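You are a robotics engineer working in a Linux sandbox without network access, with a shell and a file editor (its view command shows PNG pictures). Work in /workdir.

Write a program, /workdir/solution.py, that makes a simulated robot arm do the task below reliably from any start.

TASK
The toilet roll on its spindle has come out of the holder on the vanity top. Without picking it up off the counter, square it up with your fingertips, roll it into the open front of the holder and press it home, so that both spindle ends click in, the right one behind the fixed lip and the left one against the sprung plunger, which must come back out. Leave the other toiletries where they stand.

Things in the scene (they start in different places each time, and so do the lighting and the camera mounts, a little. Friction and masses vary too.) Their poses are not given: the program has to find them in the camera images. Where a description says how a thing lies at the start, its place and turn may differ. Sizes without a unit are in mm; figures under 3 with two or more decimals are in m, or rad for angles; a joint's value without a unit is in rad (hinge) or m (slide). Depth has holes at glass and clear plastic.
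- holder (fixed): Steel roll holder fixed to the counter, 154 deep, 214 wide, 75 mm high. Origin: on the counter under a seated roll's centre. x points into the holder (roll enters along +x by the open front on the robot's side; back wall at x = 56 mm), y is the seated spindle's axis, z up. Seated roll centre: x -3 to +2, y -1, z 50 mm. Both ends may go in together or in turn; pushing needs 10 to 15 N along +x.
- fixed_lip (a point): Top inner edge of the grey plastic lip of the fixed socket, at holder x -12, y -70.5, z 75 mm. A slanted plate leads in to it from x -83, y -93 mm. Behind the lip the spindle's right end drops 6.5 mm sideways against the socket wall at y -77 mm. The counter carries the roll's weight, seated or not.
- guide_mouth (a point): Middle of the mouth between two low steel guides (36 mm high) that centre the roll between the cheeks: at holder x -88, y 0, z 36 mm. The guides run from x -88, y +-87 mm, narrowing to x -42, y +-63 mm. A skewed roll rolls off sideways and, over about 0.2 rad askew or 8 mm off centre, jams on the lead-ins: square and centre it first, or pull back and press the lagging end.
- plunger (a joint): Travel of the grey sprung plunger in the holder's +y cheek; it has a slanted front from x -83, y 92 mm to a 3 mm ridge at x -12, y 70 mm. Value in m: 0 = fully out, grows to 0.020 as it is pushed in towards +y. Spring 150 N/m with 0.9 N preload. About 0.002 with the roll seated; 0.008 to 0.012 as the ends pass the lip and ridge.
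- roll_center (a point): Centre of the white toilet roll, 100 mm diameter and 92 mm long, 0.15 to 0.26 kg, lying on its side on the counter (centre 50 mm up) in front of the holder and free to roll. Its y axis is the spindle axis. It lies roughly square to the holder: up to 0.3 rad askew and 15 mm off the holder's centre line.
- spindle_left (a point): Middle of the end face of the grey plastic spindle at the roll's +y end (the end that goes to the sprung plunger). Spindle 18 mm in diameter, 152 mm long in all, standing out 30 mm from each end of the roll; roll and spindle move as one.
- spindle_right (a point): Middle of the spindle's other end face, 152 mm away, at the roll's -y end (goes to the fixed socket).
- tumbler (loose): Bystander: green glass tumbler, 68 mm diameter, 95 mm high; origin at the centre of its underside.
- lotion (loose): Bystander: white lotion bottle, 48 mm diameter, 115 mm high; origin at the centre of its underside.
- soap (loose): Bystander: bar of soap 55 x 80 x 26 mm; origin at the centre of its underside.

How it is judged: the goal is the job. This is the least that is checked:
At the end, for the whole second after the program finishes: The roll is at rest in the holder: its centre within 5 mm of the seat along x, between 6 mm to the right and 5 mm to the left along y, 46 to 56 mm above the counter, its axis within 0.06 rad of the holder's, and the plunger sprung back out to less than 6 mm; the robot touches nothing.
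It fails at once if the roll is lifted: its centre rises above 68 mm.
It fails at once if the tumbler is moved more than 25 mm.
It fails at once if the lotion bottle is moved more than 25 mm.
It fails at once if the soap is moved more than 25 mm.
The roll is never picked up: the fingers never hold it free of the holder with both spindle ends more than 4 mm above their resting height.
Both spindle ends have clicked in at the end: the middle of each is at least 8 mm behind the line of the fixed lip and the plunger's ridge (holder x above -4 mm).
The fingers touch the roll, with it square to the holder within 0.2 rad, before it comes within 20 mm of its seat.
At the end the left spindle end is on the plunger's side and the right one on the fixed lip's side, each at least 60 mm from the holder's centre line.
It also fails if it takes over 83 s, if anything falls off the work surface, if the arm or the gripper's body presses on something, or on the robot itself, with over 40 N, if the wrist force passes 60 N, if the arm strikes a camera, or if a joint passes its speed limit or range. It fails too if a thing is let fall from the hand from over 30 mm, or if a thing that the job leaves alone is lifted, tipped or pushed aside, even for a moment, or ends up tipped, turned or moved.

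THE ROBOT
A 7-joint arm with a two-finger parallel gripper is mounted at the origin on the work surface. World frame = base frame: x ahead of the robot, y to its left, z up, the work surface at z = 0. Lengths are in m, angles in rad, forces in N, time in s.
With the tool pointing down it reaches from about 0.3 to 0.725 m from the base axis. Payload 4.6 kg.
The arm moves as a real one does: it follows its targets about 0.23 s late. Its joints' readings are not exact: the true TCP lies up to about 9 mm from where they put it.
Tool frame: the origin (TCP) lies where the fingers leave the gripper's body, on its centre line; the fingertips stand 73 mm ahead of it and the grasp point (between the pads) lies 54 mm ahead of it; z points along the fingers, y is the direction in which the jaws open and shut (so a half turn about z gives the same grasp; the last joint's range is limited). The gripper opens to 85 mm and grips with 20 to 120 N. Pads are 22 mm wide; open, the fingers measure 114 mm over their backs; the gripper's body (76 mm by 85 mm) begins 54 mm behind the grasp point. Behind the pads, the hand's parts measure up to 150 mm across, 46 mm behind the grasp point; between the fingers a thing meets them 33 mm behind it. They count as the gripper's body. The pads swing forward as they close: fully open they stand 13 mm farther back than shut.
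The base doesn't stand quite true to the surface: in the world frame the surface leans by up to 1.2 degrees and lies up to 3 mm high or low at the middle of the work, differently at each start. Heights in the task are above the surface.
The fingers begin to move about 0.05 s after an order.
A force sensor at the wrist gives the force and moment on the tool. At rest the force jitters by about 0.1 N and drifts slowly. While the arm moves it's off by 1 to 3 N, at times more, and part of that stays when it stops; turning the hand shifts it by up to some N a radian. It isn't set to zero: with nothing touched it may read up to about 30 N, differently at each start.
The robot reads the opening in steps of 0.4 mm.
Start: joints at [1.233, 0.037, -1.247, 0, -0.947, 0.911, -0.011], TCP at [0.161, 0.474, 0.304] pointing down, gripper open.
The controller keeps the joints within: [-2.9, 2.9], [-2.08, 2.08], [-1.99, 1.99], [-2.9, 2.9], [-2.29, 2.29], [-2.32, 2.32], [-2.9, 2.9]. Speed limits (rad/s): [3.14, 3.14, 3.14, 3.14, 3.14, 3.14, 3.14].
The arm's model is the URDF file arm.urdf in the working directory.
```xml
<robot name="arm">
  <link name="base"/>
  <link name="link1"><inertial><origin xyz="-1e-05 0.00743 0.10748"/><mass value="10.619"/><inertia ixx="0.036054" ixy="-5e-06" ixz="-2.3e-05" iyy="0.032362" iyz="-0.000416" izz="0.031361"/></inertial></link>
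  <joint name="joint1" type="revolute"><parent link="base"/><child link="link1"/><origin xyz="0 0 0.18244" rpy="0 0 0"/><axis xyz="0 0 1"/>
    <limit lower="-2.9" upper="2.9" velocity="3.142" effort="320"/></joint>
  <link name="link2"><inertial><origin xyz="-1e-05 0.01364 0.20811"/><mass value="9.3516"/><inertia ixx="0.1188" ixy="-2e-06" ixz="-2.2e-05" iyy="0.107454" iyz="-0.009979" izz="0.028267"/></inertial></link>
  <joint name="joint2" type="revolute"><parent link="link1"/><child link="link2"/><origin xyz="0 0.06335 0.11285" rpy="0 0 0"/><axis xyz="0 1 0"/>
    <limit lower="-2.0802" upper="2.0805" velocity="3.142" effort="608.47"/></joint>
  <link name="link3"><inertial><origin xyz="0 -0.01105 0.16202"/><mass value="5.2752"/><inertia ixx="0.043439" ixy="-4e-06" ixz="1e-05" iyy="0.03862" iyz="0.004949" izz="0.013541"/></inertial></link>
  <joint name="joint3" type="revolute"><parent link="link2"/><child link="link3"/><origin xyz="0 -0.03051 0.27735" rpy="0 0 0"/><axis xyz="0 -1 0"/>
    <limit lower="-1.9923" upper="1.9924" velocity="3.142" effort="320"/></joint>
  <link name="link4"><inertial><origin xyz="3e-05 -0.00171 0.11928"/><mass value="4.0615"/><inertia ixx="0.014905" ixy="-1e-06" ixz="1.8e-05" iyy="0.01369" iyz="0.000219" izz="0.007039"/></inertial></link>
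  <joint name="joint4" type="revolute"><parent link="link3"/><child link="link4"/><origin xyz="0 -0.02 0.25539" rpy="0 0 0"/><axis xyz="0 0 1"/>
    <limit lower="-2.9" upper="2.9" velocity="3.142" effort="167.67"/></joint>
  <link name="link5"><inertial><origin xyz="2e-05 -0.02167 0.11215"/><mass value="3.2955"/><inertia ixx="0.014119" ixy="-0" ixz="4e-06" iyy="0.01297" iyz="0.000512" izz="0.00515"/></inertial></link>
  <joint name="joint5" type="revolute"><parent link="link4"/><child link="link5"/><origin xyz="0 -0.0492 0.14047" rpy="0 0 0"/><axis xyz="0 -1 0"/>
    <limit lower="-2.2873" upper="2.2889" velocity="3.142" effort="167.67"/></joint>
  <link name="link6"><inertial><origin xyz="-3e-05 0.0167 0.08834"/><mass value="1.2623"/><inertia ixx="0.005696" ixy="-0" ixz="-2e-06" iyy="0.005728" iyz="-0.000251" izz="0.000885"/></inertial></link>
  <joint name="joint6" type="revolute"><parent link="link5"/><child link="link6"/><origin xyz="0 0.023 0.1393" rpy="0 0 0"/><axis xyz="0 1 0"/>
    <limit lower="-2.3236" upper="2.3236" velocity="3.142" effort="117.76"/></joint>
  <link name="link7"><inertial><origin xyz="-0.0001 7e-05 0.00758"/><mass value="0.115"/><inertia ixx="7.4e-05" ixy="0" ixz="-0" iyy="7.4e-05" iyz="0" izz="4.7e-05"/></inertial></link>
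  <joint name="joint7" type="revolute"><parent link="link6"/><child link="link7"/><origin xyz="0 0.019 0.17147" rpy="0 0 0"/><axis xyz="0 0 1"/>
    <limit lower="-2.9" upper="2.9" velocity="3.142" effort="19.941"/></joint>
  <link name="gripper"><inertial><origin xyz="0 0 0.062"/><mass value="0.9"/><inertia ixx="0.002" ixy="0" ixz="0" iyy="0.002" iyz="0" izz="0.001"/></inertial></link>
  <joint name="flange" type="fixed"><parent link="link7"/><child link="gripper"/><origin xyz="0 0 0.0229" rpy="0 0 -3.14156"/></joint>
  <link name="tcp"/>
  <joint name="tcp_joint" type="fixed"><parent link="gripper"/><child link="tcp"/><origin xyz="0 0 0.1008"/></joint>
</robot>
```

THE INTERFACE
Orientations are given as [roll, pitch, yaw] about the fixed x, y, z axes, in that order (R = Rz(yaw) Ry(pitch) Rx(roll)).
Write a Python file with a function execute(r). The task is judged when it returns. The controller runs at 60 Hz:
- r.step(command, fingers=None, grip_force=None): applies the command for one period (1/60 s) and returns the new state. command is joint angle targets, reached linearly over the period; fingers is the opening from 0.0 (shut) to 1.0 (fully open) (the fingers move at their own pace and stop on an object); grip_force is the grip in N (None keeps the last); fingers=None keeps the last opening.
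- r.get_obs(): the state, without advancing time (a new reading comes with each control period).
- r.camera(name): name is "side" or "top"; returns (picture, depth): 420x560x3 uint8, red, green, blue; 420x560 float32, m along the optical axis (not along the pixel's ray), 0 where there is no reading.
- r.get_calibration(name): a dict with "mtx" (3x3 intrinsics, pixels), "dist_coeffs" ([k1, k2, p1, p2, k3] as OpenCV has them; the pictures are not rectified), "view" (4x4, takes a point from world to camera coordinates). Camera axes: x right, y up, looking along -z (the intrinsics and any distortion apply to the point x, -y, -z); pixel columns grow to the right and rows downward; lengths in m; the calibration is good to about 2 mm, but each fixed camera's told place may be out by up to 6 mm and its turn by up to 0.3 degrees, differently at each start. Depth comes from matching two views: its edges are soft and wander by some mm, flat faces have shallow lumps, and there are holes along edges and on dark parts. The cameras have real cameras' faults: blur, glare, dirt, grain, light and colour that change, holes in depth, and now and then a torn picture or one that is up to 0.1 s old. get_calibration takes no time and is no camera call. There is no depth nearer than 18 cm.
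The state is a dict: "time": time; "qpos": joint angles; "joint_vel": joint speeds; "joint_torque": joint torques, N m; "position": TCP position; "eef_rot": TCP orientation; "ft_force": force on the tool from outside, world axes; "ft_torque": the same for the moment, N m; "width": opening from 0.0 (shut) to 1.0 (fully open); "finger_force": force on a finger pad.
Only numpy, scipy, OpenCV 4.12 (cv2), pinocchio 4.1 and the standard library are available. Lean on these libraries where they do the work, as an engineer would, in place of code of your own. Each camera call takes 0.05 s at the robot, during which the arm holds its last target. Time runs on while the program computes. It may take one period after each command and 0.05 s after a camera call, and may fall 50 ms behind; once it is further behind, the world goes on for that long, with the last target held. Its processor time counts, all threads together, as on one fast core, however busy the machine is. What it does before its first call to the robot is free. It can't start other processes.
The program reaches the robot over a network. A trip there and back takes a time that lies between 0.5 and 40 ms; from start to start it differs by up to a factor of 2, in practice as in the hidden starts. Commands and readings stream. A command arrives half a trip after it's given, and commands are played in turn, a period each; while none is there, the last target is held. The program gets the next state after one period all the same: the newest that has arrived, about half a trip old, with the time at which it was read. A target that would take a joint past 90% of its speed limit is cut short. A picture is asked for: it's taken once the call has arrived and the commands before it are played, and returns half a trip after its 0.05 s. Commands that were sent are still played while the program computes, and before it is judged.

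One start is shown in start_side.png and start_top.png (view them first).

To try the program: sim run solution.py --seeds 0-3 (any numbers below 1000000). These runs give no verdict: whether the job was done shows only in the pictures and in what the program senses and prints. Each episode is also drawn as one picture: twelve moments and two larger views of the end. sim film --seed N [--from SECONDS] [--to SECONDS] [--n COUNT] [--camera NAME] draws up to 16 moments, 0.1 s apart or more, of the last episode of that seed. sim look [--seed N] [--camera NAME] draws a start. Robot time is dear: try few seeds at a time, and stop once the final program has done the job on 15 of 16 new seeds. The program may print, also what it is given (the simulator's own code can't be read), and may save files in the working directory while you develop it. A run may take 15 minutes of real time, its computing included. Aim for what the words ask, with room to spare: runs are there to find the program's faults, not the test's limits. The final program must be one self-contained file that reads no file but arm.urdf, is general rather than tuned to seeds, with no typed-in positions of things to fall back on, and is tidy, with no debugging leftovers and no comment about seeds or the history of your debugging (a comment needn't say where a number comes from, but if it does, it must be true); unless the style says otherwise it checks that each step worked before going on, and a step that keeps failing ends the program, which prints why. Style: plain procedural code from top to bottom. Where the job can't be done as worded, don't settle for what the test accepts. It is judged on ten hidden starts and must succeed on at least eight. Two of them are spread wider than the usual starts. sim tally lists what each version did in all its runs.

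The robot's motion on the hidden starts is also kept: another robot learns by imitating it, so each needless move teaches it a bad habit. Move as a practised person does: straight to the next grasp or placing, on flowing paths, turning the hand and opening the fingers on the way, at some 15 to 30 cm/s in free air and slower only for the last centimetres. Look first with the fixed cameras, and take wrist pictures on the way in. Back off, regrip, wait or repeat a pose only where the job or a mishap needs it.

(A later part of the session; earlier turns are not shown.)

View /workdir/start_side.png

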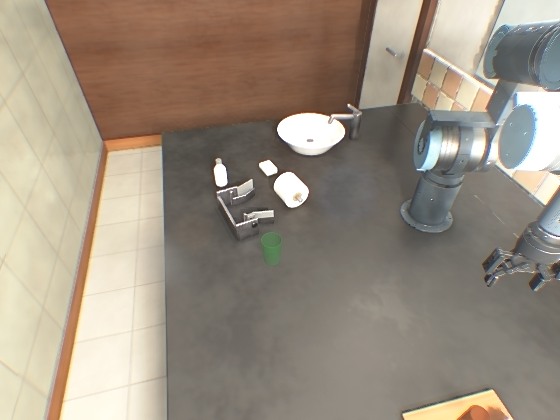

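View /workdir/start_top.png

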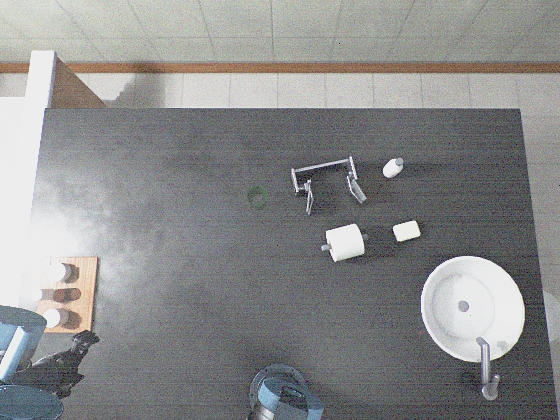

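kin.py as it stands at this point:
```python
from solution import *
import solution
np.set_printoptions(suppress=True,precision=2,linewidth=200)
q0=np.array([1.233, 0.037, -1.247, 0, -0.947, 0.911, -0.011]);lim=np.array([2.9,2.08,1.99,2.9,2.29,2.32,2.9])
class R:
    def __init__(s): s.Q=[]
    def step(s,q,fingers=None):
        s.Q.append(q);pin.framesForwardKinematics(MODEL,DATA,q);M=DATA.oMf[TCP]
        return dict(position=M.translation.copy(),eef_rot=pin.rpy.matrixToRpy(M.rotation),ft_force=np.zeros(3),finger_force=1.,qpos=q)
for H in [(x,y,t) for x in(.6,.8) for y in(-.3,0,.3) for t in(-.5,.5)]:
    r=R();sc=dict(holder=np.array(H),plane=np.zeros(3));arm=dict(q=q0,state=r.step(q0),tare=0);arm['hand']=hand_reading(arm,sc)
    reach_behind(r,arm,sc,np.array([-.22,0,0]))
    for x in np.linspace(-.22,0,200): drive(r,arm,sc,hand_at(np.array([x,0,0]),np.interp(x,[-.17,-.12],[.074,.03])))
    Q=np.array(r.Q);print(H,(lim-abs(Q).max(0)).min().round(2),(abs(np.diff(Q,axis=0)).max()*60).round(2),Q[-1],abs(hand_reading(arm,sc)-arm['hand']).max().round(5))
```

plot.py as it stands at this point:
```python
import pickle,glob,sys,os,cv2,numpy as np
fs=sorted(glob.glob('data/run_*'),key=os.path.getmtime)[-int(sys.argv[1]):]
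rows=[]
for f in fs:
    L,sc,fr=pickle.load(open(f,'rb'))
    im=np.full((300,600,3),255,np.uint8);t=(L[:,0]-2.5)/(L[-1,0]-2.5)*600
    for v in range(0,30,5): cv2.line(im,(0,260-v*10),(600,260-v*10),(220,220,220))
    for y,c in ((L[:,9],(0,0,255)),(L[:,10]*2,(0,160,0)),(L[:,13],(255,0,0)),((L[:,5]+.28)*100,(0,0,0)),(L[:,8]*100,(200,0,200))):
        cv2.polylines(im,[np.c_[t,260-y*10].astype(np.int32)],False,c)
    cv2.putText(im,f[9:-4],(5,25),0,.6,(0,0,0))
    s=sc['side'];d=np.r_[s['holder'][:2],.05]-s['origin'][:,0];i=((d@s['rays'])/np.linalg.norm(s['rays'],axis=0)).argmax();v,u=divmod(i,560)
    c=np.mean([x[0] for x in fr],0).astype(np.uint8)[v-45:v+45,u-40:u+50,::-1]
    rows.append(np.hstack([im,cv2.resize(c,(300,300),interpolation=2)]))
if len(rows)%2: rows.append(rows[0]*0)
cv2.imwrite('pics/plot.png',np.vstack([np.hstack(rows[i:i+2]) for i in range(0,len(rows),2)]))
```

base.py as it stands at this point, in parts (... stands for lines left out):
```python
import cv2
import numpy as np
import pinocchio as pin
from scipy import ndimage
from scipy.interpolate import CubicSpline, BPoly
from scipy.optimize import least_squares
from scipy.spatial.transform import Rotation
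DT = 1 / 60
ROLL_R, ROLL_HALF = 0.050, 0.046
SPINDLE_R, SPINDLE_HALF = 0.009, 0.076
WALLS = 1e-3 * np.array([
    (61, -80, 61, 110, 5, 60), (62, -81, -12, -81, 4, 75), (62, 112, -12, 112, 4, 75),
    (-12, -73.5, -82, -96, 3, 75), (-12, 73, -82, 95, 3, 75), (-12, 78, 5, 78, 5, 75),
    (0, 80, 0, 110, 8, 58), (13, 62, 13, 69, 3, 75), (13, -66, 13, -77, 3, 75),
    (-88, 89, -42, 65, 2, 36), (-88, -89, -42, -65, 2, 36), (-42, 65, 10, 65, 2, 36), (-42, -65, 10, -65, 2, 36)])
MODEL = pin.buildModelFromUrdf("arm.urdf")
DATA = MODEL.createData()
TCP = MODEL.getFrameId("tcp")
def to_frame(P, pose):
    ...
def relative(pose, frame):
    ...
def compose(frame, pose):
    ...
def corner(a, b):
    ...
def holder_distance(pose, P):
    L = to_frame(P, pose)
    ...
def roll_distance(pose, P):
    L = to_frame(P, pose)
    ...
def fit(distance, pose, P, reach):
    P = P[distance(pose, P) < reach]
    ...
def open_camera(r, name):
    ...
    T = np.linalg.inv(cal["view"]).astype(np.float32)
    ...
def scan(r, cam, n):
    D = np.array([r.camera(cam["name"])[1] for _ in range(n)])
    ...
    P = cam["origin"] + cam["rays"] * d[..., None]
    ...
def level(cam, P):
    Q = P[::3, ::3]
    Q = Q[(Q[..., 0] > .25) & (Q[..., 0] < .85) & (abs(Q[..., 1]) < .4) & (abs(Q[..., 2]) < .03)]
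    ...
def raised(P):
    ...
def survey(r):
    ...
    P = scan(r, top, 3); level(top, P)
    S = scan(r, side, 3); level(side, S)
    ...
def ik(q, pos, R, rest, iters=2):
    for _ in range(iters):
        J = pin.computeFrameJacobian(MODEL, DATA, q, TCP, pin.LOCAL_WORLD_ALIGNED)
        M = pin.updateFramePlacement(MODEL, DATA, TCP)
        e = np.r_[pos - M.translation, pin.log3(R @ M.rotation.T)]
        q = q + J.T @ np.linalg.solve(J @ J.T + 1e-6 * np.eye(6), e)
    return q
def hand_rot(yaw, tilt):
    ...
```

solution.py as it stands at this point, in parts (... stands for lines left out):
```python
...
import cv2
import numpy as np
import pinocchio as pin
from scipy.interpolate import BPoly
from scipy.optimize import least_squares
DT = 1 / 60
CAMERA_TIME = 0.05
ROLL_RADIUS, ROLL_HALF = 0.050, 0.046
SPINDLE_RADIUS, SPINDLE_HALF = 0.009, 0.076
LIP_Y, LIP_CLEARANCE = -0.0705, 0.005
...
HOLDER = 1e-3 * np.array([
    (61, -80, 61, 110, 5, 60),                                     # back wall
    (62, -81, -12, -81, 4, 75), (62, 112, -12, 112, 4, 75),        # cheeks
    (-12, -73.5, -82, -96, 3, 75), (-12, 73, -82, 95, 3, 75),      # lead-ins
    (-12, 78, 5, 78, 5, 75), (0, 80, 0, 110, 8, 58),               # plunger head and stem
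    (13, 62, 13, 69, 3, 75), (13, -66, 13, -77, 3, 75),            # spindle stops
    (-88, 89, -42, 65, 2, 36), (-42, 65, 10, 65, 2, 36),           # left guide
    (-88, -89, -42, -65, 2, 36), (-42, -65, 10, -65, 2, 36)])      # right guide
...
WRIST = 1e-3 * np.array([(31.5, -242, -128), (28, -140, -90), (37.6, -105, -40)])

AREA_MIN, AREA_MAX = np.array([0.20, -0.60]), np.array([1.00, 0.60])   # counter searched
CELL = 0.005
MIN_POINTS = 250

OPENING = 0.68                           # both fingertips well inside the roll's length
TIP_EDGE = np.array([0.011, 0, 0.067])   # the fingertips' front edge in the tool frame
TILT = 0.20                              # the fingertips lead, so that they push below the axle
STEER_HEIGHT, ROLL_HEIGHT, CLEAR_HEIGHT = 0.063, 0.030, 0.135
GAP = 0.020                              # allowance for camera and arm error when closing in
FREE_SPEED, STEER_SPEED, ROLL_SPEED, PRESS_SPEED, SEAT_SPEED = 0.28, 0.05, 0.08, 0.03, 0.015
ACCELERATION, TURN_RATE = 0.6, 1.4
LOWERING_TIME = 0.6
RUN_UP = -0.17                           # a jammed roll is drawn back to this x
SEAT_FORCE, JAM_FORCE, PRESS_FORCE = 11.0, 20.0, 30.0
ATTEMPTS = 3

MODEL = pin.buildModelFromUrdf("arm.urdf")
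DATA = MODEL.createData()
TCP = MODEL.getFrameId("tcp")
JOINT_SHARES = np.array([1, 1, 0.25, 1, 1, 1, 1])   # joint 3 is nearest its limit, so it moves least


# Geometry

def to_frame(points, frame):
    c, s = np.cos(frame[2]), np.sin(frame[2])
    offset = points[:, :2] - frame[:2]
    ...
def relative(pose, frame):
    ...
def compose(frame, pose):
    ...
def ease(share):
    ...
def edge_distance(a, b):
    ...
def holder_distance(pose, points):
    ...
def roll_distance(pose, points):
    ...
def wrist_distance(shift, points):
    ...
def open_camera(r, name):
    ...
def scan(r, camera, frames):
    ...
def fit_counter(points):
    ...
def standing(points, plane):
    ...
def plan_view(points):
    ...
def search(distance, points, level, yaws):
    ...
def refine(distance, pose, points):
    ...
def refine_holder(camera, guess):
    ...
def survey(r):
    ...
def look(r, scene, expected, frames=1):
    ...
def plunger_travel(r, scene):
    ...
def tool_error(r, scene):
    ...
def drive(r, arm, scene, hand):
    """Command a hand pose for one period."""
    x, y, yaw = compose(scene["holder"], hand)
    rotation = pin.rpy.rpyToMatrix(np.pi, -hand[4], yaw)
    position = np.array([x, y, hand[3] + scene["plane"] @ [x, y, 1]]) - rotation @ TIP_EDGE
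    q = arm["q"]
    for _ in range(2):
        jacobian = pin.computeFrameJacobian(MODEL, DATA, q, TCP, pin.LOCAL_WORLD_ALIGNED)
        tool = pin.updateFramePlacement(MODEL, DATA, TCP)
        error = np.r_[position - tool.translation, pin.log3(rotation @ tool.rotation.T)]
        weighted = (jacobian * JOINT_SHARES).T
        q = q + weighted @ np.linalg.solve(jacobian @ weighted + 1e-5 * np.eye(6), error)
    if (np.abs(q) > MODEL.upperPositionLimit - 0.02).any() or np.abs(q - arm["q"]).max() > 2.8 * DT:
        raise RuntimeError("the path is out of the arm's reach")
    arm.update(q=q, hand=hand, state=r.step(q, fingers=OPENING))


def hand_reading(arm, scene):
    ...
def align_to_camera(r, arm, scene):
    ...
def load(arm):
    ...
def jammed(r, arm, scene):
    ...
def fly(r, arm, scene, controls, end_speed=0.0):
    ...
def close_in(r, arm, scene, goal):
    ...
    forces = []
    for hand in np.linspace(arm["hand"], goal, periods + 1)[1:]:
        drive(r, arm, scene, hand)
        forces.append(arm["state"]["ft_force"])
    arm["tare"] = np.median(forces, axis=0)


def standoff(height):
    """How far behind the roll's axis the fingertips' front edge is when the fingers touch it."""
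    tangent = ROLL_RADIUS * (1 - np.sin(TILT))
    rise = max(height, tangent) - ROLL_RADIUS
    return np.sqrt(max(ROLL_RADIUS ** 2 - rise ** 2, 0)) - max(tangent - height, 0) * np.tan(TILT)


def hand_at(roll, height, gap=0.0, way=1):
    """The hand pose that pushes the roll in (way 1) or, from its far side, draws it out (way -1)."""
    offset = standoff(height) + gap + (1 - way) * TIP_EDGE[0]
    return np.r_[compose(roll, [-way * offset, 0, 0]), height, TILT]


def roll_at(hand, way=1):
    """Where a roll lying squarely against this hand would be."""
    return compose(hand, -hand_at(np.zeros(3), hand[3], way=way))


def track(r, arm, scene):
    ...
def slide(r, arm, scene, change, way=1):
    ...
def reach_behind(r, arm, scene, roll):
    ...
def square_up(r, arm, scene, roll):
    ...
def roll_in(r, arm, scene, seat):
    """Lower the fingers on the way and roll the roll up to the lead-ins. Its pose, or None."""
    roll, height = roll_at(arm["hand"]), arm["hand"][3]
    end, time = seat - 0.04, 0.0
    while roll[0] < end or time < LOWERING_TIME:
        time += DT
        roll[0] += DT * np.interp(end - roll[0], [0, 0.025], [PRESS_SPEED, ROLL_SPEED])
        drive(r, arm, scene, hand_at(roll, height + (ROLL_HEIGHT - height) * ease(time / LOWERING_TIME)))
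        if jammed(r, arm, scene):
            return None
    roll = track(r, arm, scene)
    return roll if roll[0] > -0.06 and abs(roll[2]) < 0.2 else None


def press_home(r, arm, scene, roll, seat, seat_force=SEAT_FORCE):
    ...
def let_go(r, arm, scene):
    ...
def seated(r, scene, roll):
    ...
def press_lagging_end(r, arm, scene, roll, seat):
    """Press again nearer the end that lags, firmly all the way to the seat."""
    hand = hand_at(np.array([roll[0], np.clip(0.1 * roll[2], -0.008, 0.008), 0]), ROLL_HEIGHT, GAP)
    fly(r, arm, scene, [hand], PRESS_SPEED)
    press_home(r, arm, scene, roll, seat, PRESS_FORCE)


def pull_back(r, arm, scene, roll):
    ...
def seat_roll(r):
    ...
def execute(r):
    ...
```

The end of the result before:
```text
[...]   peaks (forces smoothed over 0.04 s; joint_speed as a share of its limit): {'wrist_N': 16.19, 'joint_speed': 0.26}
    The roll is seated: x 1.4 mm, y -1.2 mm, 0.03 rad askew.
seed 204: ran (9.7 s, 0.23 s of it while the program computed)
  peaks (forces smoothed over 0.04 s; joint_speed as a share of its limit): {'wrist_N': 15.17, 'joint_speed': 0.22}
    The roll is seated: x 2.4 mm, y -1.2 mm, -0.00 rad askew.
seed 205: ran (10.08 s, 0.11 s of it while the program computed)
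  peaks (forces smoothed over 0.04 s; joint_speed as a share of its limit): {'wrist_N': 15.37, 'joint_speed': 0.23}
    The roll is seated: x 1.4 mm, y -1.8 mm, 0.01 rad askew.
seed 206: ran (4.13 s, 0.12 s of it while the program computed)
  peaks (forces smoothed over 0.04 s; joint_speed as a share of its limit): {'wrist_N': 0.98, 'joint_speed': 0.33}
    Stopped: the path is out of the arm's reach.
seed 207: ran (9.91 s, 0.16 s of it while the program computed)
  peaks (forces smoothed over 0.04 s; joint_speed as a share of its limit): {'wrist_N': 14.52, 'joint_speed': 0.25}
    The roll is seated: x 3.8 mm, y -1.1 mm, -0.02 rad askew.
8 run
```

```bash
cd /workdir; cat solution.py - > sv.py <<'E'
def execute(r):
    s,roll=survey(r);print(s['holder'],roll)
E
sim run sv.py --seeds 201,206 | grep '\['
cat > kin.py <<'E'
from solution import *
np.set_printoptions(suppress=True,precision=2,linewidth=200)
q0=np.array([1.233, 0.037, -1.247, 0, -0.947, 0.911, -0.011]);lim=np.array([2.9,2.08,1.99,2.9,2.29,2.32,2.9])
class R:
    def __init__(s): s.Q=[]
    def step(s,q,fingers=None):
        s.Q.append(q);pin.framesForwardKinematics(MODEL,DATA,q);M=DATA.oMf[TCP]
        return dict(position=M.translation.copy(),eef_rot=pin.rpy.matrixToRpy(M.rotation),ft_force=np.zeros(3),finger_force=1.,qpos=q)
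for H in [(x,y,t) for x in(.57,.62,.8) for y in(-.3,0,.3) for t in(-.5,0,.5)]:
    r=R();sc=dict(holder=np.array(H),plane=np.zeros(3));arm=dict(q=q0,state=r.step(q0),tare=0);arm['hand']=hand_reading(arm,sc);e=''
    roll=np.array([-.22,0,H[2]*.6])
    try:
        b=hand_at(roll,STEER_HEIGHT,3*GAP);fly(r,arm,sc,[b+[0,0,0,.13,0],b,hand_at(roll,STEER_HEIGHT,1.8*GAP)],.05)
        for h in np.linspace(arm['hand'],hand_at(np.zeros(3),.03),200): drive(r,arm,sc,h)
    except RuntimeError as x: e='FAIL'
    Q=np.array(r.Q);w=[]
    for q in Q: pin.forwardKinematics(MODEL,DATA,q);w.append(np.hypot(*DATA.oMi[6].translation[:2]))
    print(H,e,(lim-abs(Q).max(0)).min().round(2),(abs(np.diff(Q,axis=0)).max()*60).round(2),Q[np.argmin(w)],round(min(w),3))
E
python kin.py
```

```text
    [0.61699915 0.01240947 0.05276646] [-0.18691208 -0.0008062   0.0310654 ]
    [ 0.62417502 -0.07391783 -0.11112586] [-0.17837349 -0.01270809  0.22666358]
(0.57, -0.3, -0.5) FAIL 0.02 0.94 [ 0.27 -0.71 -1.89 -0.08 -1.77  0.06  0.53] 0.213
(0.57, -0.3, 0)  0.09 1.78 [-0.13 -0.85 -1.87  0.08 -1.89  0.13 -0.6 ] 0.164
(0.57, -0.3, 0.5)  0.21 1.51 [-0.01 -0.72 -1.77  0.09 -1.79  0.25 -1.02] 0.204
(0.57, 0, -0.5)  0.16 1.15 [ 0.91 -0.31 -1.72 -0.17 -1.49  0.22  1.42] 0.341
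(0.57, 0, 0) FAIL 0.02 1.13 [ 0.43 -0.81 -1.97 -0.03 -1.86 -0.03  0.18] 0.179
(0.57, 0, 0.5)  0.15 1.42 [ 0.02 -0.68 -1.81  0.11 -1.76  0.17 -0.91] 0.219
(0.57, 0.3, -0.5)  0.65 1.39 [ 1.2   0.03 -1.28 -0.01 -0.96  0.84  0.36] 0.497
(0.57, 0.3, 0)  0.17 1.3 [ 1.12 -0.26 -1.79 -0.17 -1.46  0.06  1.08] 0.347
(0.57, 0.3, 0.5) FAIL 0.02 0.97 [ 0.24 -0.54 -1.95  0.1  -1.67 -0.09 -0.57] 0.258
(0.62, -0.3, -0.5)  0.07 0.82 [ 0.32 -0.61 -1.81 -0.07 -1.68  0.13  0.49] 0.247
(0.62, -0.3, 0)  0.13 1.49 [-0.04 -0.76 -1.83  0.07 -1.81  0.16 -0.54] 0.193
(0.62, -0.3, 0.5)  0.24 1.36 [ 0.07 -0.66 -1.74  0.08 -1.73  0.28 -0.95] 0.226
(0.62, 0, -0.5)  0.25 1.06 [ 0.87 -0.26 -1.63 -0.15 -1.39  0.32  1.18] 0.368
(0.62, 0, 0) FAIL 0.02 0.98 [ 0.21 -0.71 -1.97 -0.01 -1.77 -0.07  0.05] 0.212
(0.62, 0, 0.5)  0.21 1.23 [ 0.09 -0.6  -1.76  0.1  -1.68  0.22 -0.85] 0.249
(0.62, 0.3, -0.5)  0.71 1.34 [ 1.2   0.03 -1.26 -0.   -0.95  0.88  0.17] 0.499
(0.62, 0.3, 0)  0.22 1.1 [ 1.   -0.21 -1.72 -0.15 -1.38  0.14  0.94] 0.372
(0.62, 0.3, 0.5)  0.08 0.88 [ 0.28 -0.43 -1.82  0.1  -1.55  0.04 -0.56] 0.302
(0.8, -0.3, -0.5)  0.38 0.66 [ 0.49 -0.34 -1.59 -0.03 -1.41  0.39  0.29] 0.348
(0.8, -0.3, 0)  0.3 0.97 [ 0.23 -0.5  -1.68  0.04 -1.57  0.31 -0.4 ] 0.287
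(0.8, -0.3, 0.5)  0.35 1.01 [ 0.26 -0.47 -1.63  0.06 -1.54  0.39 -0.8 ] 0.297
(0.8, 0, -0.5)  0.55 0.76 [ 0.85 -0.11 -1.42 -0.05 -1.14  0.61  0.54] 0.442
(0.8, 0, 0)  0.27 0.7 [ 0.43 -0.35 -1.63  0.   -1.42  0.31 -0.02] 0.344
(0.8, 0, 0.5)  0.39 0.88 [ 0.37 -0.36 -1.59  0.06 -1.43  0.41 -0.65] 0.341
(0.8, 0.3, -0.5)  0.74 1.21 [ 1.23  0.04 -1.25  0.   -0.95  0.91 -0.01] 0.5
(0.8, 0.3, 0)  0.5 0.53 [ 0.9  -0.06 -1.4  -0.03 -1.09  0.61  0.3 ] 0.46
(0.8, 0.3, 0.5)  0.46 0.68 [ 0.62 -0.17 -1.48  0.04 -1.22  0.51 -0.38] 0.415
```

```bash
cd /workdir; python - <<'E'
s=open('solution.py').read()
def rep(a,b,n=1):
    global s
    assert s.count(a)==n,(a,s.count(a))
    s=s.replace(a,b)
rep("# the fingertips lead, so that they push below the axle","# for rolling: the fingertips lead and push below the axle")
rep("LOWERING_TIME = 0.6","LOWERING_TIME = 0.8")
rep("def standoff(height):","def standoff(height, tilt):");rep("np.sin(TILT)","np.sin(tilt)");rep("np.tan(TILT)","np.tan(tilt)")
rep("gap=0.0, way=1):","gap=0.0, way=1, tilt=0.0):");rep("standoff(height) + gap","standoff(height, tilt) + gap");rep("height, TILT]","height, tilt]")
rep("hand[3], way=way))","hand[3], way=way, tilt=hand[4]))")
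rep('''[0, 0.025], [PRESS_SPEED, ROLL_SPEED])
        drive(r, arm, scene, hand_at(roll, height + (ROLL_HEIGHT - height) * ease(time / LOWERING_TIME)))
''','''[-0.005, 0, 0.025], [0, PRESS_SPEED, ROLL_SPEED])
        share = ease(time / LOWERING_TIME)
        drive(r, arm, scene, hand_at(roll, height + (ROLL_HEIGHT - height) * share, tilt=TILT * share))
''')
rep('''    hand = hand_at(np.array([roll[0], np.clip(0.1 * roll[2], -0.008, 0.008), 0]), ROLL_HEIGHT, GAP)
    fly(r, arm, scene, [hand], PRESS_SPEED)''','''    aim = np.array([roll[0], np.clip(0.1 * roll[2], -0.008, 0.008), 0])
    fly(r, arm, scene, [hand_at(aim, ROLL_HEIGHT, GAP, tilt=TILT)], PRESS_SPEED)''')
rep('''JOINT_SHARES = np.array([1, 1, 0.25, 1, 1, 1, 1])   # joint 3 is nearest its limit, so it moves least
''','''JOINT_LIMITS = MODEL.upperPositionLimit - 0.02
''')
rep('''    q = arm["q"]
''','''    q = arm["q"]
    shares = (1 - (q / JOINT_LIMITS) ** 2) ** 2   # the nearer a joint is to its limit, the less it moves
''')
rep("JOINT_SHARES","shares");rep("> MODEL.upperPositionLimit - 0.02).any()","> JOINT_LIMITS).any()");rep("1e-5 * np.eye(6)","1e-6 * np.eye(6)")
open('solution.py','w').write(s)
E
sed -i 's/hand_at(np.zeros(3),.03)/hand_at(np.zeros(3),.03,tilt=TILT)/' kin.py; python kin.py;  cat solution.py dbg.txt > dev.py; sim run dev.py --seeds 201,206,3,0 | grep -v -e picture -e let_go; python plot.py 4
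```

View /workdir/pics/plot.png

```text
(0.57, -0.3, -0.5)  0.19 1.01 [ 0.23 -0.57 -1.78  0.   -1.66  0.27  0.42] 0.259
(0.57, -0.3, 0)  0.16 1.35 [ 0.07 -0.73 -1.82 -0.   -1.79  0.27 -0.44] 0.202
(0.57, -0.3, 0.5)  0.22 1.24 [ 0.11 -0.69 -1.77 -0.   -1.68  0.38 -0.93] 0.224
(0.57, 0, -0.5)  0.23 1.07 [ 0.56 -0.23 -1.74  0.   -1.48  0.16  1.31] 0.353
(0.57, 0, 0)  0.08 1.18 [ 0.2  -0.55 -1.87  0.   -1.88 -0.06  0.06] 0.232
(0.57, 0, 0.5)  0.21 1.09 [ 0.19 -0.6  -1.77 -0.   -1.66  0.31 -0.77] 0.251
(0.57, 0.3, -0.5)  0.65 1.25 [ 1.23  0.04 -1.25  0.   -0.95  0.91 -0.01] 0.5
(0.57, 0.3, 0)  0.29 1.08 [ 0.89 -0.16 -1.69  0.   -1.36  0.25  0.86] 0.386
(0.57, 0.3, 0.5)  0.2 0.88 [ 0.44 -0.35 -1.76 -0.   -1.57  0.16 -0.4 ] 0.319
(0.62, -0.3, -0.5)  0.25 0.9 [ 0.29 -0.5  -1.72  0.   -1.55  0.37  0.39] 0.291
(0.62, -0.3, 0)  0.2 1.18 [ 0.13 -0.66 -1.78 -0.   -1.7   0.33 -0.41] 0.23
(0.62, -0.3, 0.5)  0.25 1.13 [ 0.16 -0.63 -1.74 -0.   -1.62  0.42 -0.88] 0.246
(0.62, 0, -0.5)  0.3 0.99 [ 0.61 -0.21 -1.63  0.   -1.3   0.43  1.12] 0.392
(0.62, 0, 0)  0.15 0.91 [ 0.26 -0.49 -1.79  0.   -1.68  0.16  0.06] 0.274
(0.62, 0, 0.5)  0.25 0.97 [ 0.25 -0.53 -1.73 -0.   -1.56  0.38 -0.73] 0.281
(0.62, 0.3, -0.5)  0.74 1.2 [ 1.23  0.04 -1.25  0.   -0.95  0.91 -0.01] 0.5
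(0.62, 0.3, 0)  0.35 0.96 [ 0.82 -0.11 -1.62  0.   -1.24  0.39  0.76] 0.417
(0.62, 0.3, 0.5)  0.27 0.7 [ 0.48 -0.3  -1.67 -0.   -1.39  0.37 -0.39] 0.358
(0.8, -0.3, -0.5)  0.43 0.7 [ 0.54 -0.28 -1.55  0.   -1.25  0.62  0.25] 0.382
(0.8, -0.3, 0)  0.34 0.86 [ 0.35 -0.44 -1.65 -0.   -1.42  0.52 -0.32] 0.319
(0.8, -0.3, 0.5)  0.35 0.88 [ 0.35 -0.46 -1.64 -0.   -1.41  0.55 -0.73] 0.317
(0.8, 0, -0.5)  0.61 0.66 [ 0.89 -0.05 -1.37  0.   -1.03  0.8   0.4 ] 0.468
(0.8, 0, 0)  0.42 0.69 [ 0.56 -0.26 -1.56  0.   -1.25  0.6   0.  ] 0.388
(0.8, 0, 0.5)  0.41 0.75 [ 0.49 -0.32 -1.57 -0.   -1.29  0.61 -0.56] 0.368
(0.8, 0.3, -0.5)  0.74 1.1 [ 1.23  0.04 -1.25  0.   -0.95  0.91 -0.01] 0.5
(0.8, 0.3, 0)  0.65 0.54 [ 1.02  0.   -1.31  0.   -0.98  0.85  0.15] 0.489
(0.8, 0.3, 0.5)  0.56 0.61 [ 0.77 -0.11 -1.42 -0.   -1.08  0.75 -0.28] 0.448
seed 201: ran (10.16 s, 0.17 s of it while the program computed)
  peaks (forces smoothed over 0.04 s; joint_speed as a share of its limit): {'wrist_N': 16.0, 'joint_speed': 0.27}
  printed:
    0.49 survey (array([616.8,  12.5,  51.4]), array([-186.6,   -0.8,   36.1]))
    3.27 tool_error [ 4.6  4.2 -0.9]
    4.40 look [-156.4    0.1  -10.2]
    4.40 square_up [-0.1  0.  -0. ] hand [-197.7   -0.     0.    63. ] ffmax 1.2 ffend 1.0 load 3.4
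    5.95 look [-43.1  -0.1  -1.8]
    5.95 roll_in [-0.  0. -0.] hand [-90.5  -0.    0.   30. ] ffmax 1.1 ffend 0.0 load 3.9
    7.85 press_home None hand [-44.5   5.5   0.   30. ] ffmax 5.9 ffend 4.5 load 12.3
    8.59 look [ 2.  -0.8 39.9]
    8.70 plunger_travel 0.0012776925896623992
    The roll is seated: x 2.0 mm, y -0.8 mm, 0.04 rad askew.
seed 206: ran (10.6 s, 0.17 s of it while the program computed)
  peaks (forces smoothed over 0.04 s; joint_speed as a share of its limit): {'wrist_N': 15.41, 'joint_speed': 0.28}
  printed:
    0.49 survey (array([ 624.3,  -73.6, -104. ]), array([-178.3,  -11.6,  216.5]))
    3.52 tool_error [1.1 2.4 6. ]
    5.48 look [-111.8    2.5   18.4]
    5.48 square_up [-0.1  0.   0. ] hand [-149.7    0.     0.    63. ] ffmax 1.7 ffend 1.5 load 4.4
    6.47 look [-43.3   1.6  -7.9]
    6.47 roll_in [-0.  0. -0.] hand [-87.4   0.    0.   30. ] ffmax 1.8 ffend 0.1 load 4.6
    8.29 press_home None hand [-42.5   4.2   0.   30. ] ffmax 5.4 ffend 4.0 load 11.4
    9.03 look [  4.3  -2.  -17.8]
    9.14 plunger_travel 0.0020277188361255277
    The roll is seated: x 4.3 mm, y -2.0 mm, -0.02 rad askew.
seed 3: ran (10.65 s, 0.17 s of it while the program computed)
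  peaks (forces smoothed over 0.04 s; joint_speed as a share of its limit): {'wrist_N': 16.44, 'joint_speed': 0.26}
  printed:
    0.49 survey (array([673.4, -60.2,  45.3]), array([-207.2,   -2.6, -210.8]))
    3.46 tool_error [5.8 4.2 5.2]
    4.79 look [-168.7   -1.   -32.1]
    4.79 square_up [-0.2 -0.  -0. ] hand [-207.8    0.     0.    63. ] ffmax 2.1 ffend 1.3 load 4.7
    6.50 look [-42.8  -0.4 -14.5]
    6.50 roll_in [-0. -0. -0.] hand [-88.3   0.    0.   30. ] ffmax 1.8 ffend 0.0 load 4.4
    8.35 press_home None hand [-42.8   6.1   0.   30. ] ffmax 5.6 ffend 4.2 load 11.8
    9.09 look [  2.   -0.6 -38.8]
    9.19 plunger_travel 0.0027798670771224457
    The roll is seated: x 2.0 mm, y -0.6 mm, -0.04 rad askew.
seed 0: ran (9.88 s, 0.17 s of it while the program computed)
  peaks (forces smoothed over 0.04 s; joint_speed as a share of its limit): {'wrist_N': 14.98, 'joint_speed': 0.21}
  printed:
    0.49 survey (array([ 716.8,  -11.4, -304.6]), array([-182.5,    9.8,  138.8]))
    3.22 tool_error [ 2.5  0.4 -2.5]
    4.45 look [-152.2    1.    22.4]
    4.45 square_up [-0.1 -0.  -0. ] hand [-187.4    0.     0.    63. ] ffmax 0.7 ffend 0.6 load 2.5
    5.95 look [-41.4  -2.5 -12.4]
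    5.95 roll_in [-0. -0. -0.] hand [-84.4   0.    0.   30. ] ffmax 0.8 ffend 0.0 load 2.6
    7.57 press_home None hand [-42.7   7.8   0.   30. ] ffmax 5.1 ffend 3.6 load 11.1
    8.32 look [ 1.9 -1.3 33.3]
    8.42 plunger_travel 0.0010590674462878646
    The roll is seated: x 1.9 mm, y -1.3 mm, 0.03 rad askew.
4 run
```

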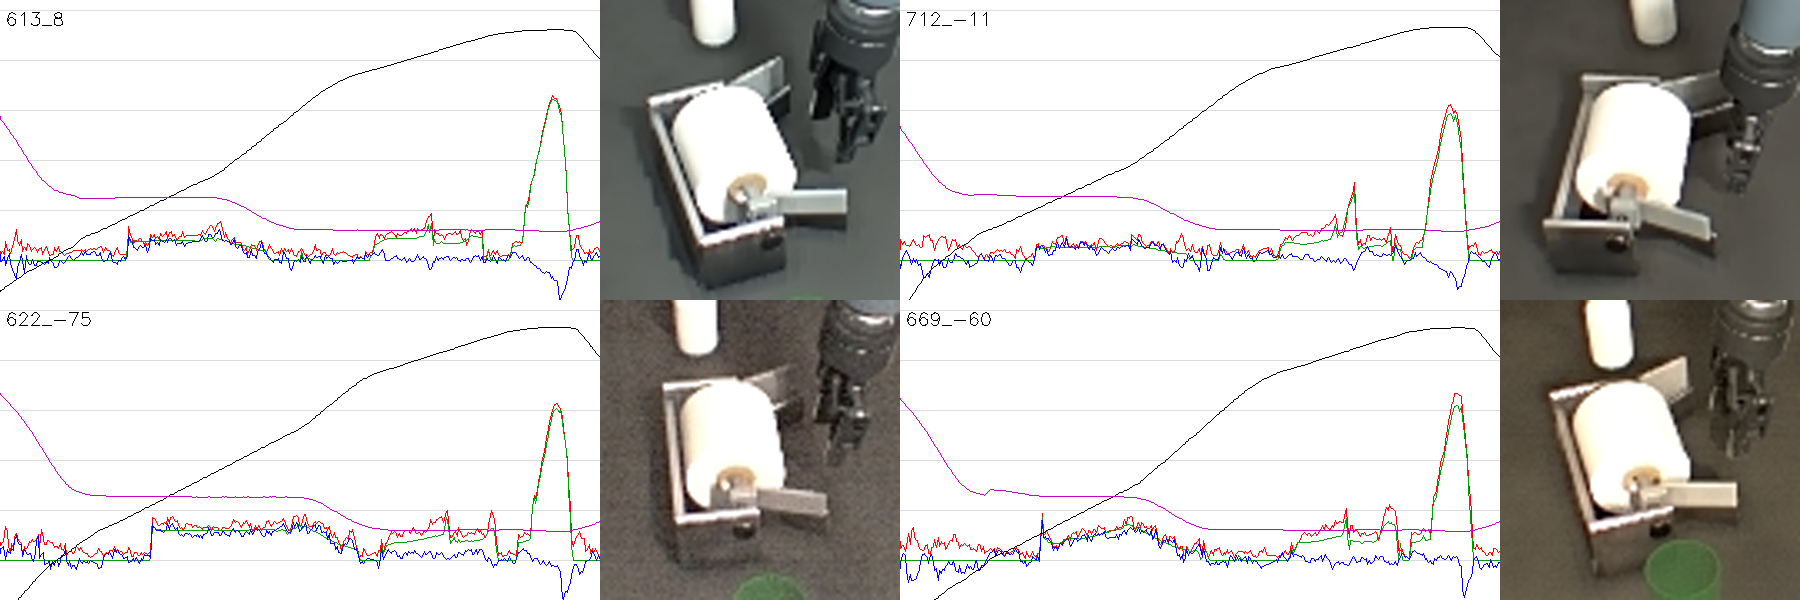

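```bash
cd /workdir; sim run solution.py --seeds 300-307 | grep -v -e printed: -e drawn | tee a.log; grep -q -i -e stopped a.log || sim run solution.py --seeds 308-315 | grep -v -e printed: 
cat dev.py - > devA.py <<'E'
_ri=roll_in;_n=[0]
def roll_in(*a):
    o=_ri(*a);_n[0]+=1
    return None if _n[0]==1 else o
E
sim run devA.py --seeds 3 | grep -v -e let_go
```

```text
seed 300: ran (9.79 s, 0.16 s of it while the program computed)
  peaks (forces smoothed over 0.04 s; joint_speed as a share of its limit): {'wrist_N': 15.79, 'joint_speed': 0.25}
    The roll is seated: x 2.6 mm, y -1.2 mm, -0.00 rad askew.
seed 301: ran (10.07 s, 0.16 s of it while the program computed)
  peaks (forces smoothed over 0.04 s; joint_speed as a share of its limit): {'wrist_N': 15.28, 'joint_speed': 0.25}
    The roll is seated: x 2.3 mm, y -1.6 mm, 0.02 rad askew.
seed 302: ran (10.13 s, 0.18 s of it while the program computed)
  peaks (forces smoothed over 0.04 s; joint_speed as a share of its limit): {'wrist_N': 16.29, 'joint_speed': 0.28}
    The roll is seated: x 3.4 mm, y -0.6 mm, 0.02 rad askew.
seed 303: ran (10.22 s, 0.18 s of it while the program computed)
  peaks (forces smoothed over 0.04 s; joint_speed as a share of its limit): {'wrist_N': 15.23, 'joint_speed': 0.27}
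    The roll is seated: x 1.3 mm, y -0.7 mm, -0.02 rad askew.
seed 304: ran (10.3 s, 0.11 s of it while the program computed)
  peaks (forces smoothed over 0.04 s; joint_speed as a share of its limit): {'wrist_N': 14.67, 'joint_speed': 0.24}
    The roll is seated: x 1.5 mm, y -1.7 mm, -0.04 rad askew.
seed 305: ran (9.71 s, 0.12 s of it while the program computed)
  peaks (forces smoothed over 0.04 s; joint_speed as a share of its limit): {'wrist_N': 15.65, 'joint_speed': 0.21}
    The roll is seated: x 1.7 mm, y -1.6 mm, -0.02 rad askew.
seed 306: ran (10.38 s, 0.12 s of it while the program computed)
  peaks (forces smoothed over 0.04 s; joint_speed as a share of its limit): {'wrist_N': 14.91, 'joint_speed': 0.27}
    The roll is seated: x 2.1 mm, y -1.3 mm, 0.02 rad askew.
seed 307: ran (10.34 s, 0.18 s of it while the program computed)
  peaks (forces smoothed over 0.04 s; joint_speed as a share of its limit): {'wrist_N': 15.9, 'joint_speed': 0.24}
    The roll is seated: x 1.6 mm, y -0.9 mm, -0.02 rad askew.
8 run
seed 308: ran (10.53 s, 0.09 s of it while the program computed)
  peaks (forces smoothed over 0.04 s; joint_speed as a share of its limit): {'wrist_N': 15.94, 'joint_speed': 0.25}
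    The roll is seated: x 2.8 mm, y -1.1 mm, -0.02 rad askew.
seed 309: ran (10.12 s, 0.1 s of it while the program computed)
  peaks (forces smoothed over 0.04 s; joint_speed as a share of its limit): {'wrist_N': 14.73, 'joint_speed': 0.25}
    The roll is seated: x 2.3 mm, y -2.4 mm, 0.01 rad askew.
seed 310: ran (9.82 s, 0.13 s of it while the program computed)
  peaks (forces smoothed over 0.04 s; joint_speed as a share of its limit): {'wrist_N': 15.2, 'joint_speed': 0.22}
    The roll is seated: x 2.2 mm, y -0.9 mm, -0.02 rad askew.
seed 311: ran (9.86 s, 0.14 s of it while the program computed)
  peaks (forces smoothed over 0.04 s; joint_speed as a share of its limit): {'wrist_N': 15.46, 'joint_speed': 0.22}
    The roll is seated: x 1.9 mm, y -0.3 mm, 0.00 rad askew.
seed 312: ran (10.0 s, 0.12 s of it while the program computed)
  peaks (forces smoothed over 0.04 s; joint_speed as a share of its limit): {'wrist_N': 15.8, 'joint_speed': 0.28}
    The roll is seated: x 0.8 mm, y -0.2 mm, -0.03 rad askew.
seed 313: ran (10.07 s, 0.17 s of it while the program computed)
  peaks (forces smoothed over 0.04 s; joint_speed as a share of its limit): {'wrist_N': 15.58, 'joint_speed': 0.27}
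    The roll is seated: x 3.2 mm, y -1.4 mm, -0.05 rad askew.
seed 314: ran (10.22 s, 0.1 s of it while the program computed)
  peaks (forces smoothed over 0.04 s; joint_speed as a share of its limit): {'wrist_N': 15.32, 'joint_speed': 0.24}
    The roll is seated: x 2.0 mm, y -1.6 mm, -0.01 rad askew.
seed 315: ran (9.48 s, 0.17 s of it while the program computed)
  peaks (forces smoothed over 0.04 s; joint_speed as a share of its limit): {'wrist_N': 15.18, 'joint_speed': 0.25}
    The roll is seated: x 2.0 mm, y -1.2 mm, 0.03 rad askew.
seed 308 drawn, picture: /workdir/pics/film_77_308.png
seed 309 drawn, picture: /workdir/pics/film_77_309.png
seed 310 drawn, picture: /workdir/pics/film_77_310.png
seed 311 drawn, picture: /workdir/pics/film_77_311.png
seed 312 drawn, picture: /workdir/pics/film_77_312.png
seed 313 drawn, picture: /workdir/pics/film_77_313.png
seed 314 drawn, picture: /workdir/pics/film_77_314.png
seed 315 drawn, picture: /workdir/pics/film_77_315.png
8 run
seed 3: ran (21.17 s, 0.08 s of it while the program computed)
  peaks (forces smoothed over 0.04 s; joint_speed as a share of its limit): {'wrist_N': 15.26, 'joint_speed': 0.41}
  printed:
    0.40 survey (array([673.6, -60.1,  46.6]), array([-207.2,   -2.5, -205.6]))
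    3.37 tool_error [4.9 5.3 3.9]
    4.68 look [-173.5   -1.1  -46.6]
    4.68 square_up [-0.2 -0.  -0. ] hand [-208.1    0.     0.    63. ] ffmax 2.1 ffend 1.4 load 5.2
    6.46 look [-38.6   0.2 -21.9]
    6.46 roll_in [-0.  0. -0.] hand [-83.7   0.    0.   30. ] ffmax 1.9 ffend 0.0 load 4.7
    7.20 look [-34.7   2.4 -29.7]
    12.90 look [-158.7   -0.2   21.5]
    12.90 pull_back [-0.2 -0.   0. ] hand [-99.7  -0.6   0.  135. ] ffmax 3.4 ffend 0.0 load 8.6
    14.56 tool_error [5.5 4.3 5.9]
    15.72 look [-130.6   -0.7   30.8]
    15.72 square_up [-0.1 -0.   0. ] hand [-170.7    0.     0.    63. ] ffmax 1.8 ffend 1.0 load 4.4
    16.96 look [-45.4   2.5 -13.8]
    16.96 roll_in [-0.  0. -0.] hand [-89.   0.   0.  30.] ffmax 1.2 ffend 0.0 load 3.0
    18.86 press_home None hand [-43.   3.   0.  30.] ffmax 5.1 ffend 3.8 load 11.4
    19.60 look [  1.9  -0.4 -54.8]
    19.71 plunger_travel -5.8339690033965e-05
    The roll is seated: x 1.9 mm, y -0.4 mm, -0.05 rad askew.
seed 3 drawn, picture: /workdir/pics/film_78_3.png
1 run
```

View /workdir/pics/film_77_313.png

```bash
cd /workdir; python - <<'E'
import cv2,glob,numpy as np
ims=[]
for s in range(300,316):
    im=cv2.imread(glob.glob(f'pics/film_*_{s}.png')[0]);a=cv2.resize(im[:225,:300],None,fx=2,fy=2,interpolation=2);b=im[675:,600:]
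    ims.append(np.hstack([a[140:380,170:390],b[140:380,170:390]]))
cv2.imwrite('pics/ends.png',np.vstack([np.hstack(ims[i:i+4]) for i in range(0,16,4)]))
E
sim tally | tail -30; mkdir -p scratch; mv base.py dbg.txt dev*.py e1.* e2.py grab.py hv*.py k.py kin.py lib0.py off*.py plot.py ra.py sv.py tr.py v?.py a.log data scratch/; ls
```

View /workdir/pics/ends.png

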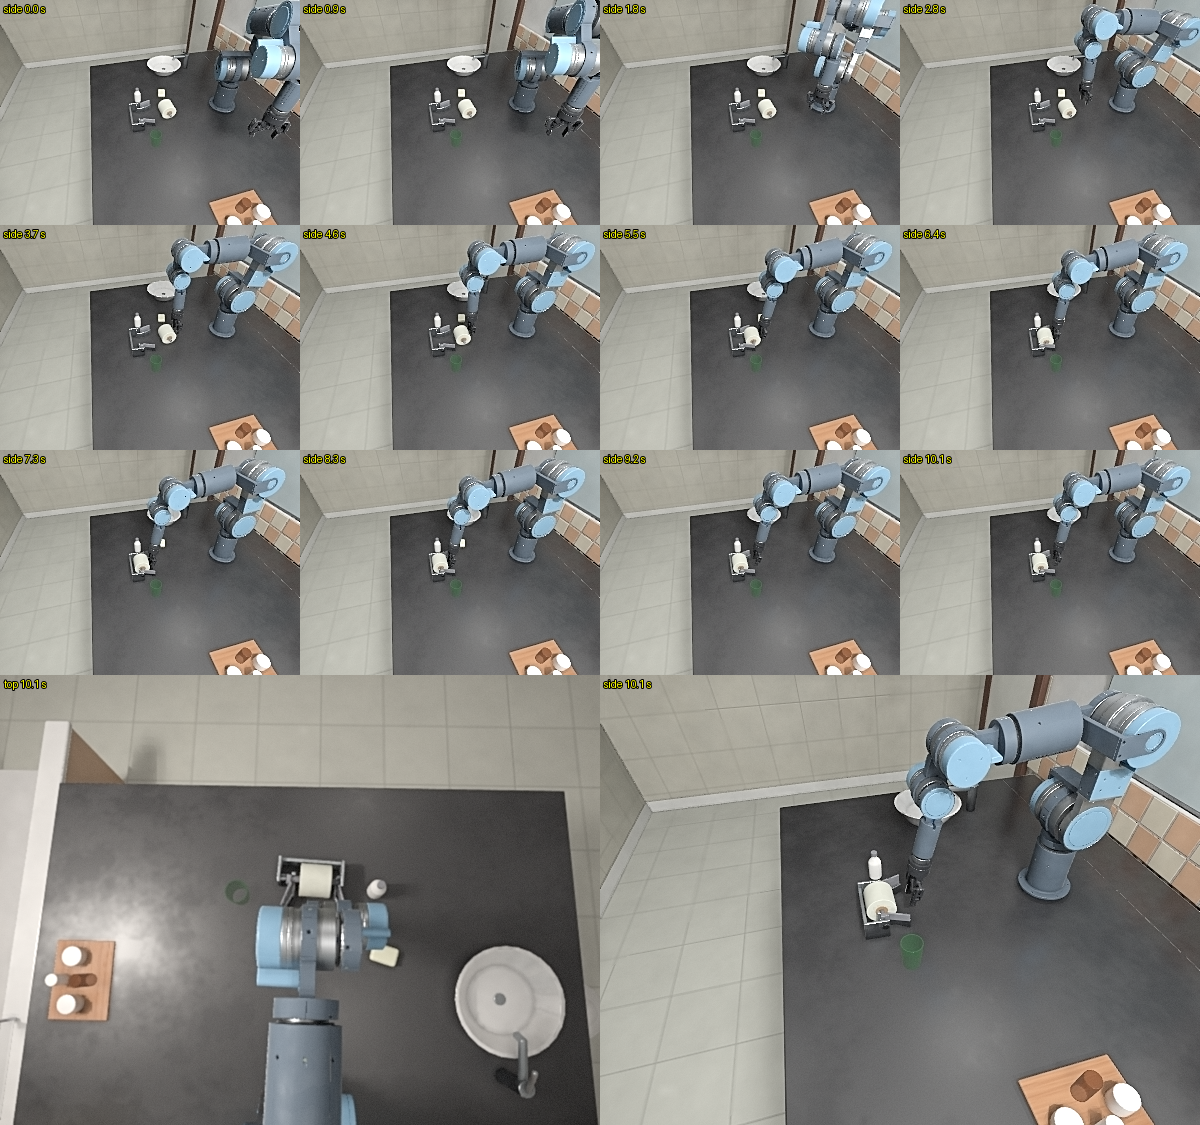

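```text
versions 1-4: 15 runs
version 5, dev.py: 4 runs, on seeds 0-1,5-6; peak wrist force 20 N, highest fall 0 mm, largest shift of a thing to be left alone 0 mm
version 6, dev.py: 6 runs, on seeds 1,3-4,8-10; peak wrist force 60 N, highest fall 0 mm, largest shift of a thing to be left alone 0 mm
version 7, dev.py: 6 runs, on seeds 0,2-3,5,7,10; peak wrist force 31 N, highest fall 0 mm, largest shift of a thing to be left alone 0 mm
version 8, devA.py: 2 runs, on seeds 3,11; peak wrist force 55 N, highest fall 0 mm, largest shift of a thing to be left alone 0 mm
version 9, devB.py: 2 runs, on seeds 12-13; peak wrist force 34 N, highest fall 0 mm, largest shift of a thing to be left alone 0 mm
version 10, dev.py: 6 runs, on seeds 0,3-4,7,9-10; peak wrist force 16 N, highest fall 0 mm, largest shift of a thing to be left alone 0 mm
version 11, solution.py: 6 runs, on seeds 100-105; peak wrist force 16 N, highest fall 0 mm, largest shift of a thing to be left alone 0 mm
version 12, solution.py: 8 runs, on seeds 200-207; peak wrist force 16 N, highest fall 0 mm, largest shift of a thing to be left alone 0 mm
version 13, sv.py: 2 runs, on seeds 201,206; peak wrist force 0 N, highest fall 0 mm, largest shift of a thing to be left alone 0 mm
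version 14, dev.py: 4 runs, on seeds 0,3,201,206; peak wrist force 16 N, highest fall 0 mm, largest shift of a thing to be left alone 0 mm
version 15, solution.py as it stands: 16 runs, on seeds 300-315; peak wrist force 16 N, highest fall 0 mm, largest shift of a thing to be left alone 0 mm
version 16, devA.py: 1 runs, on seeds 3; peak wrist force 15 N, highest fall 0 mm, largest shift of a thing to be left alone 0 mm
arm.urdf
pics
scratch
solution.py
start_side.png
start_top.png
```

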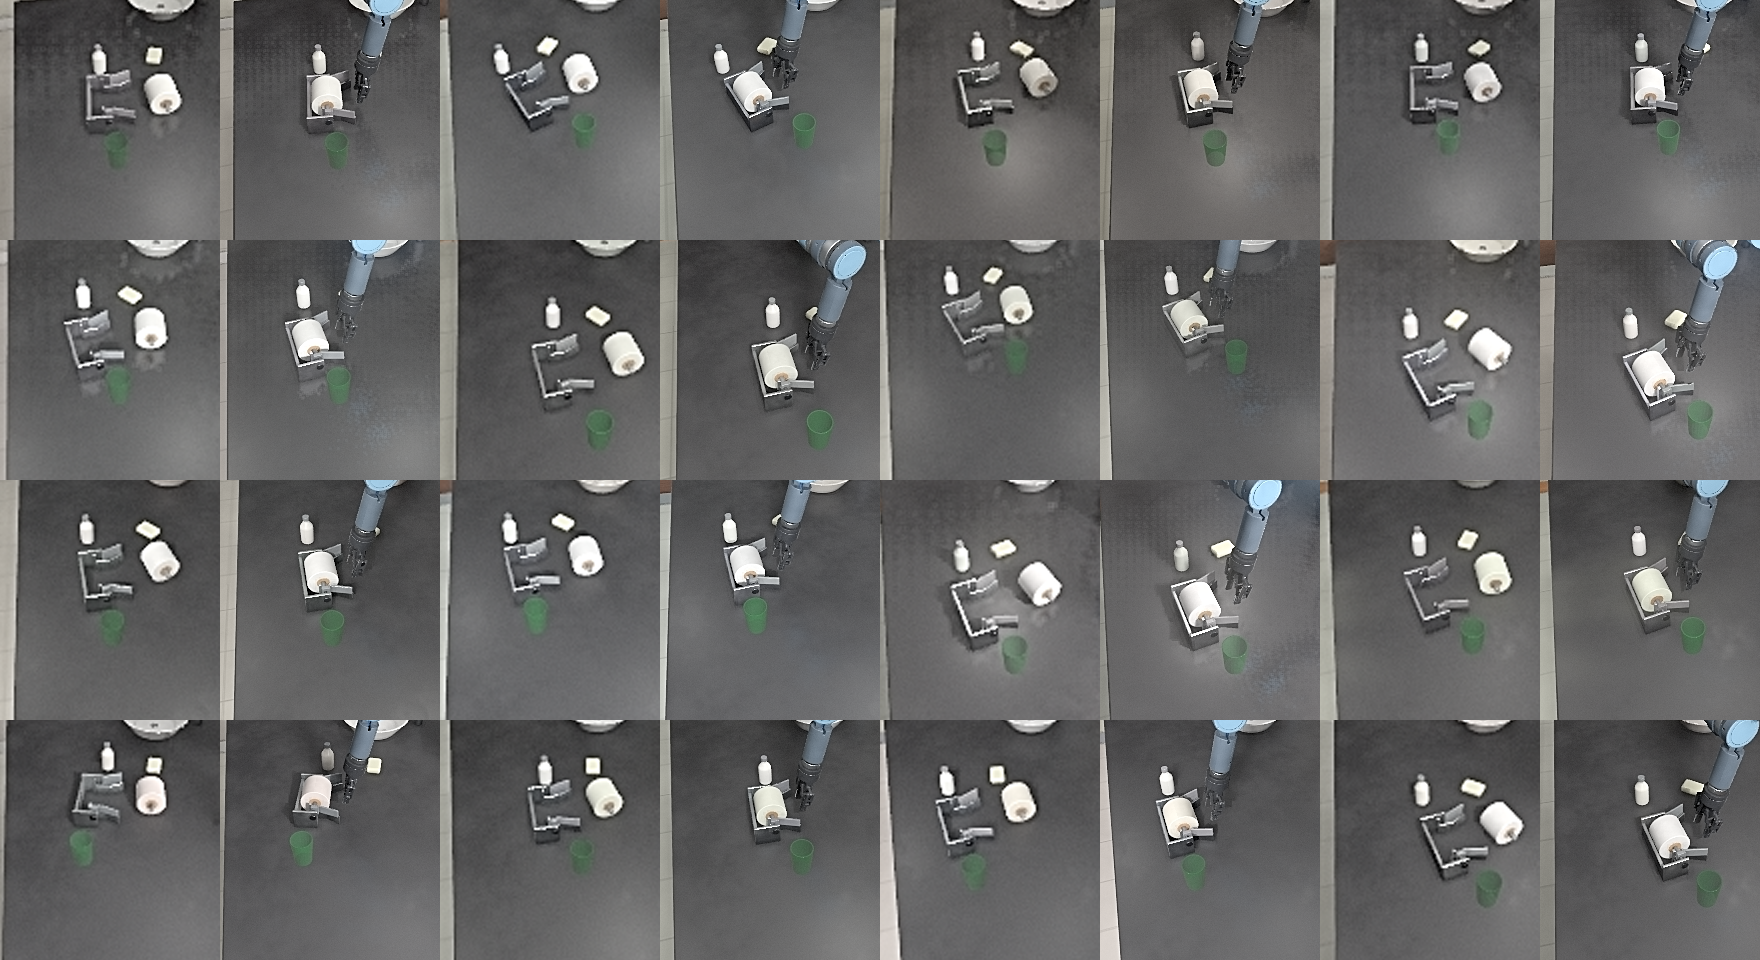

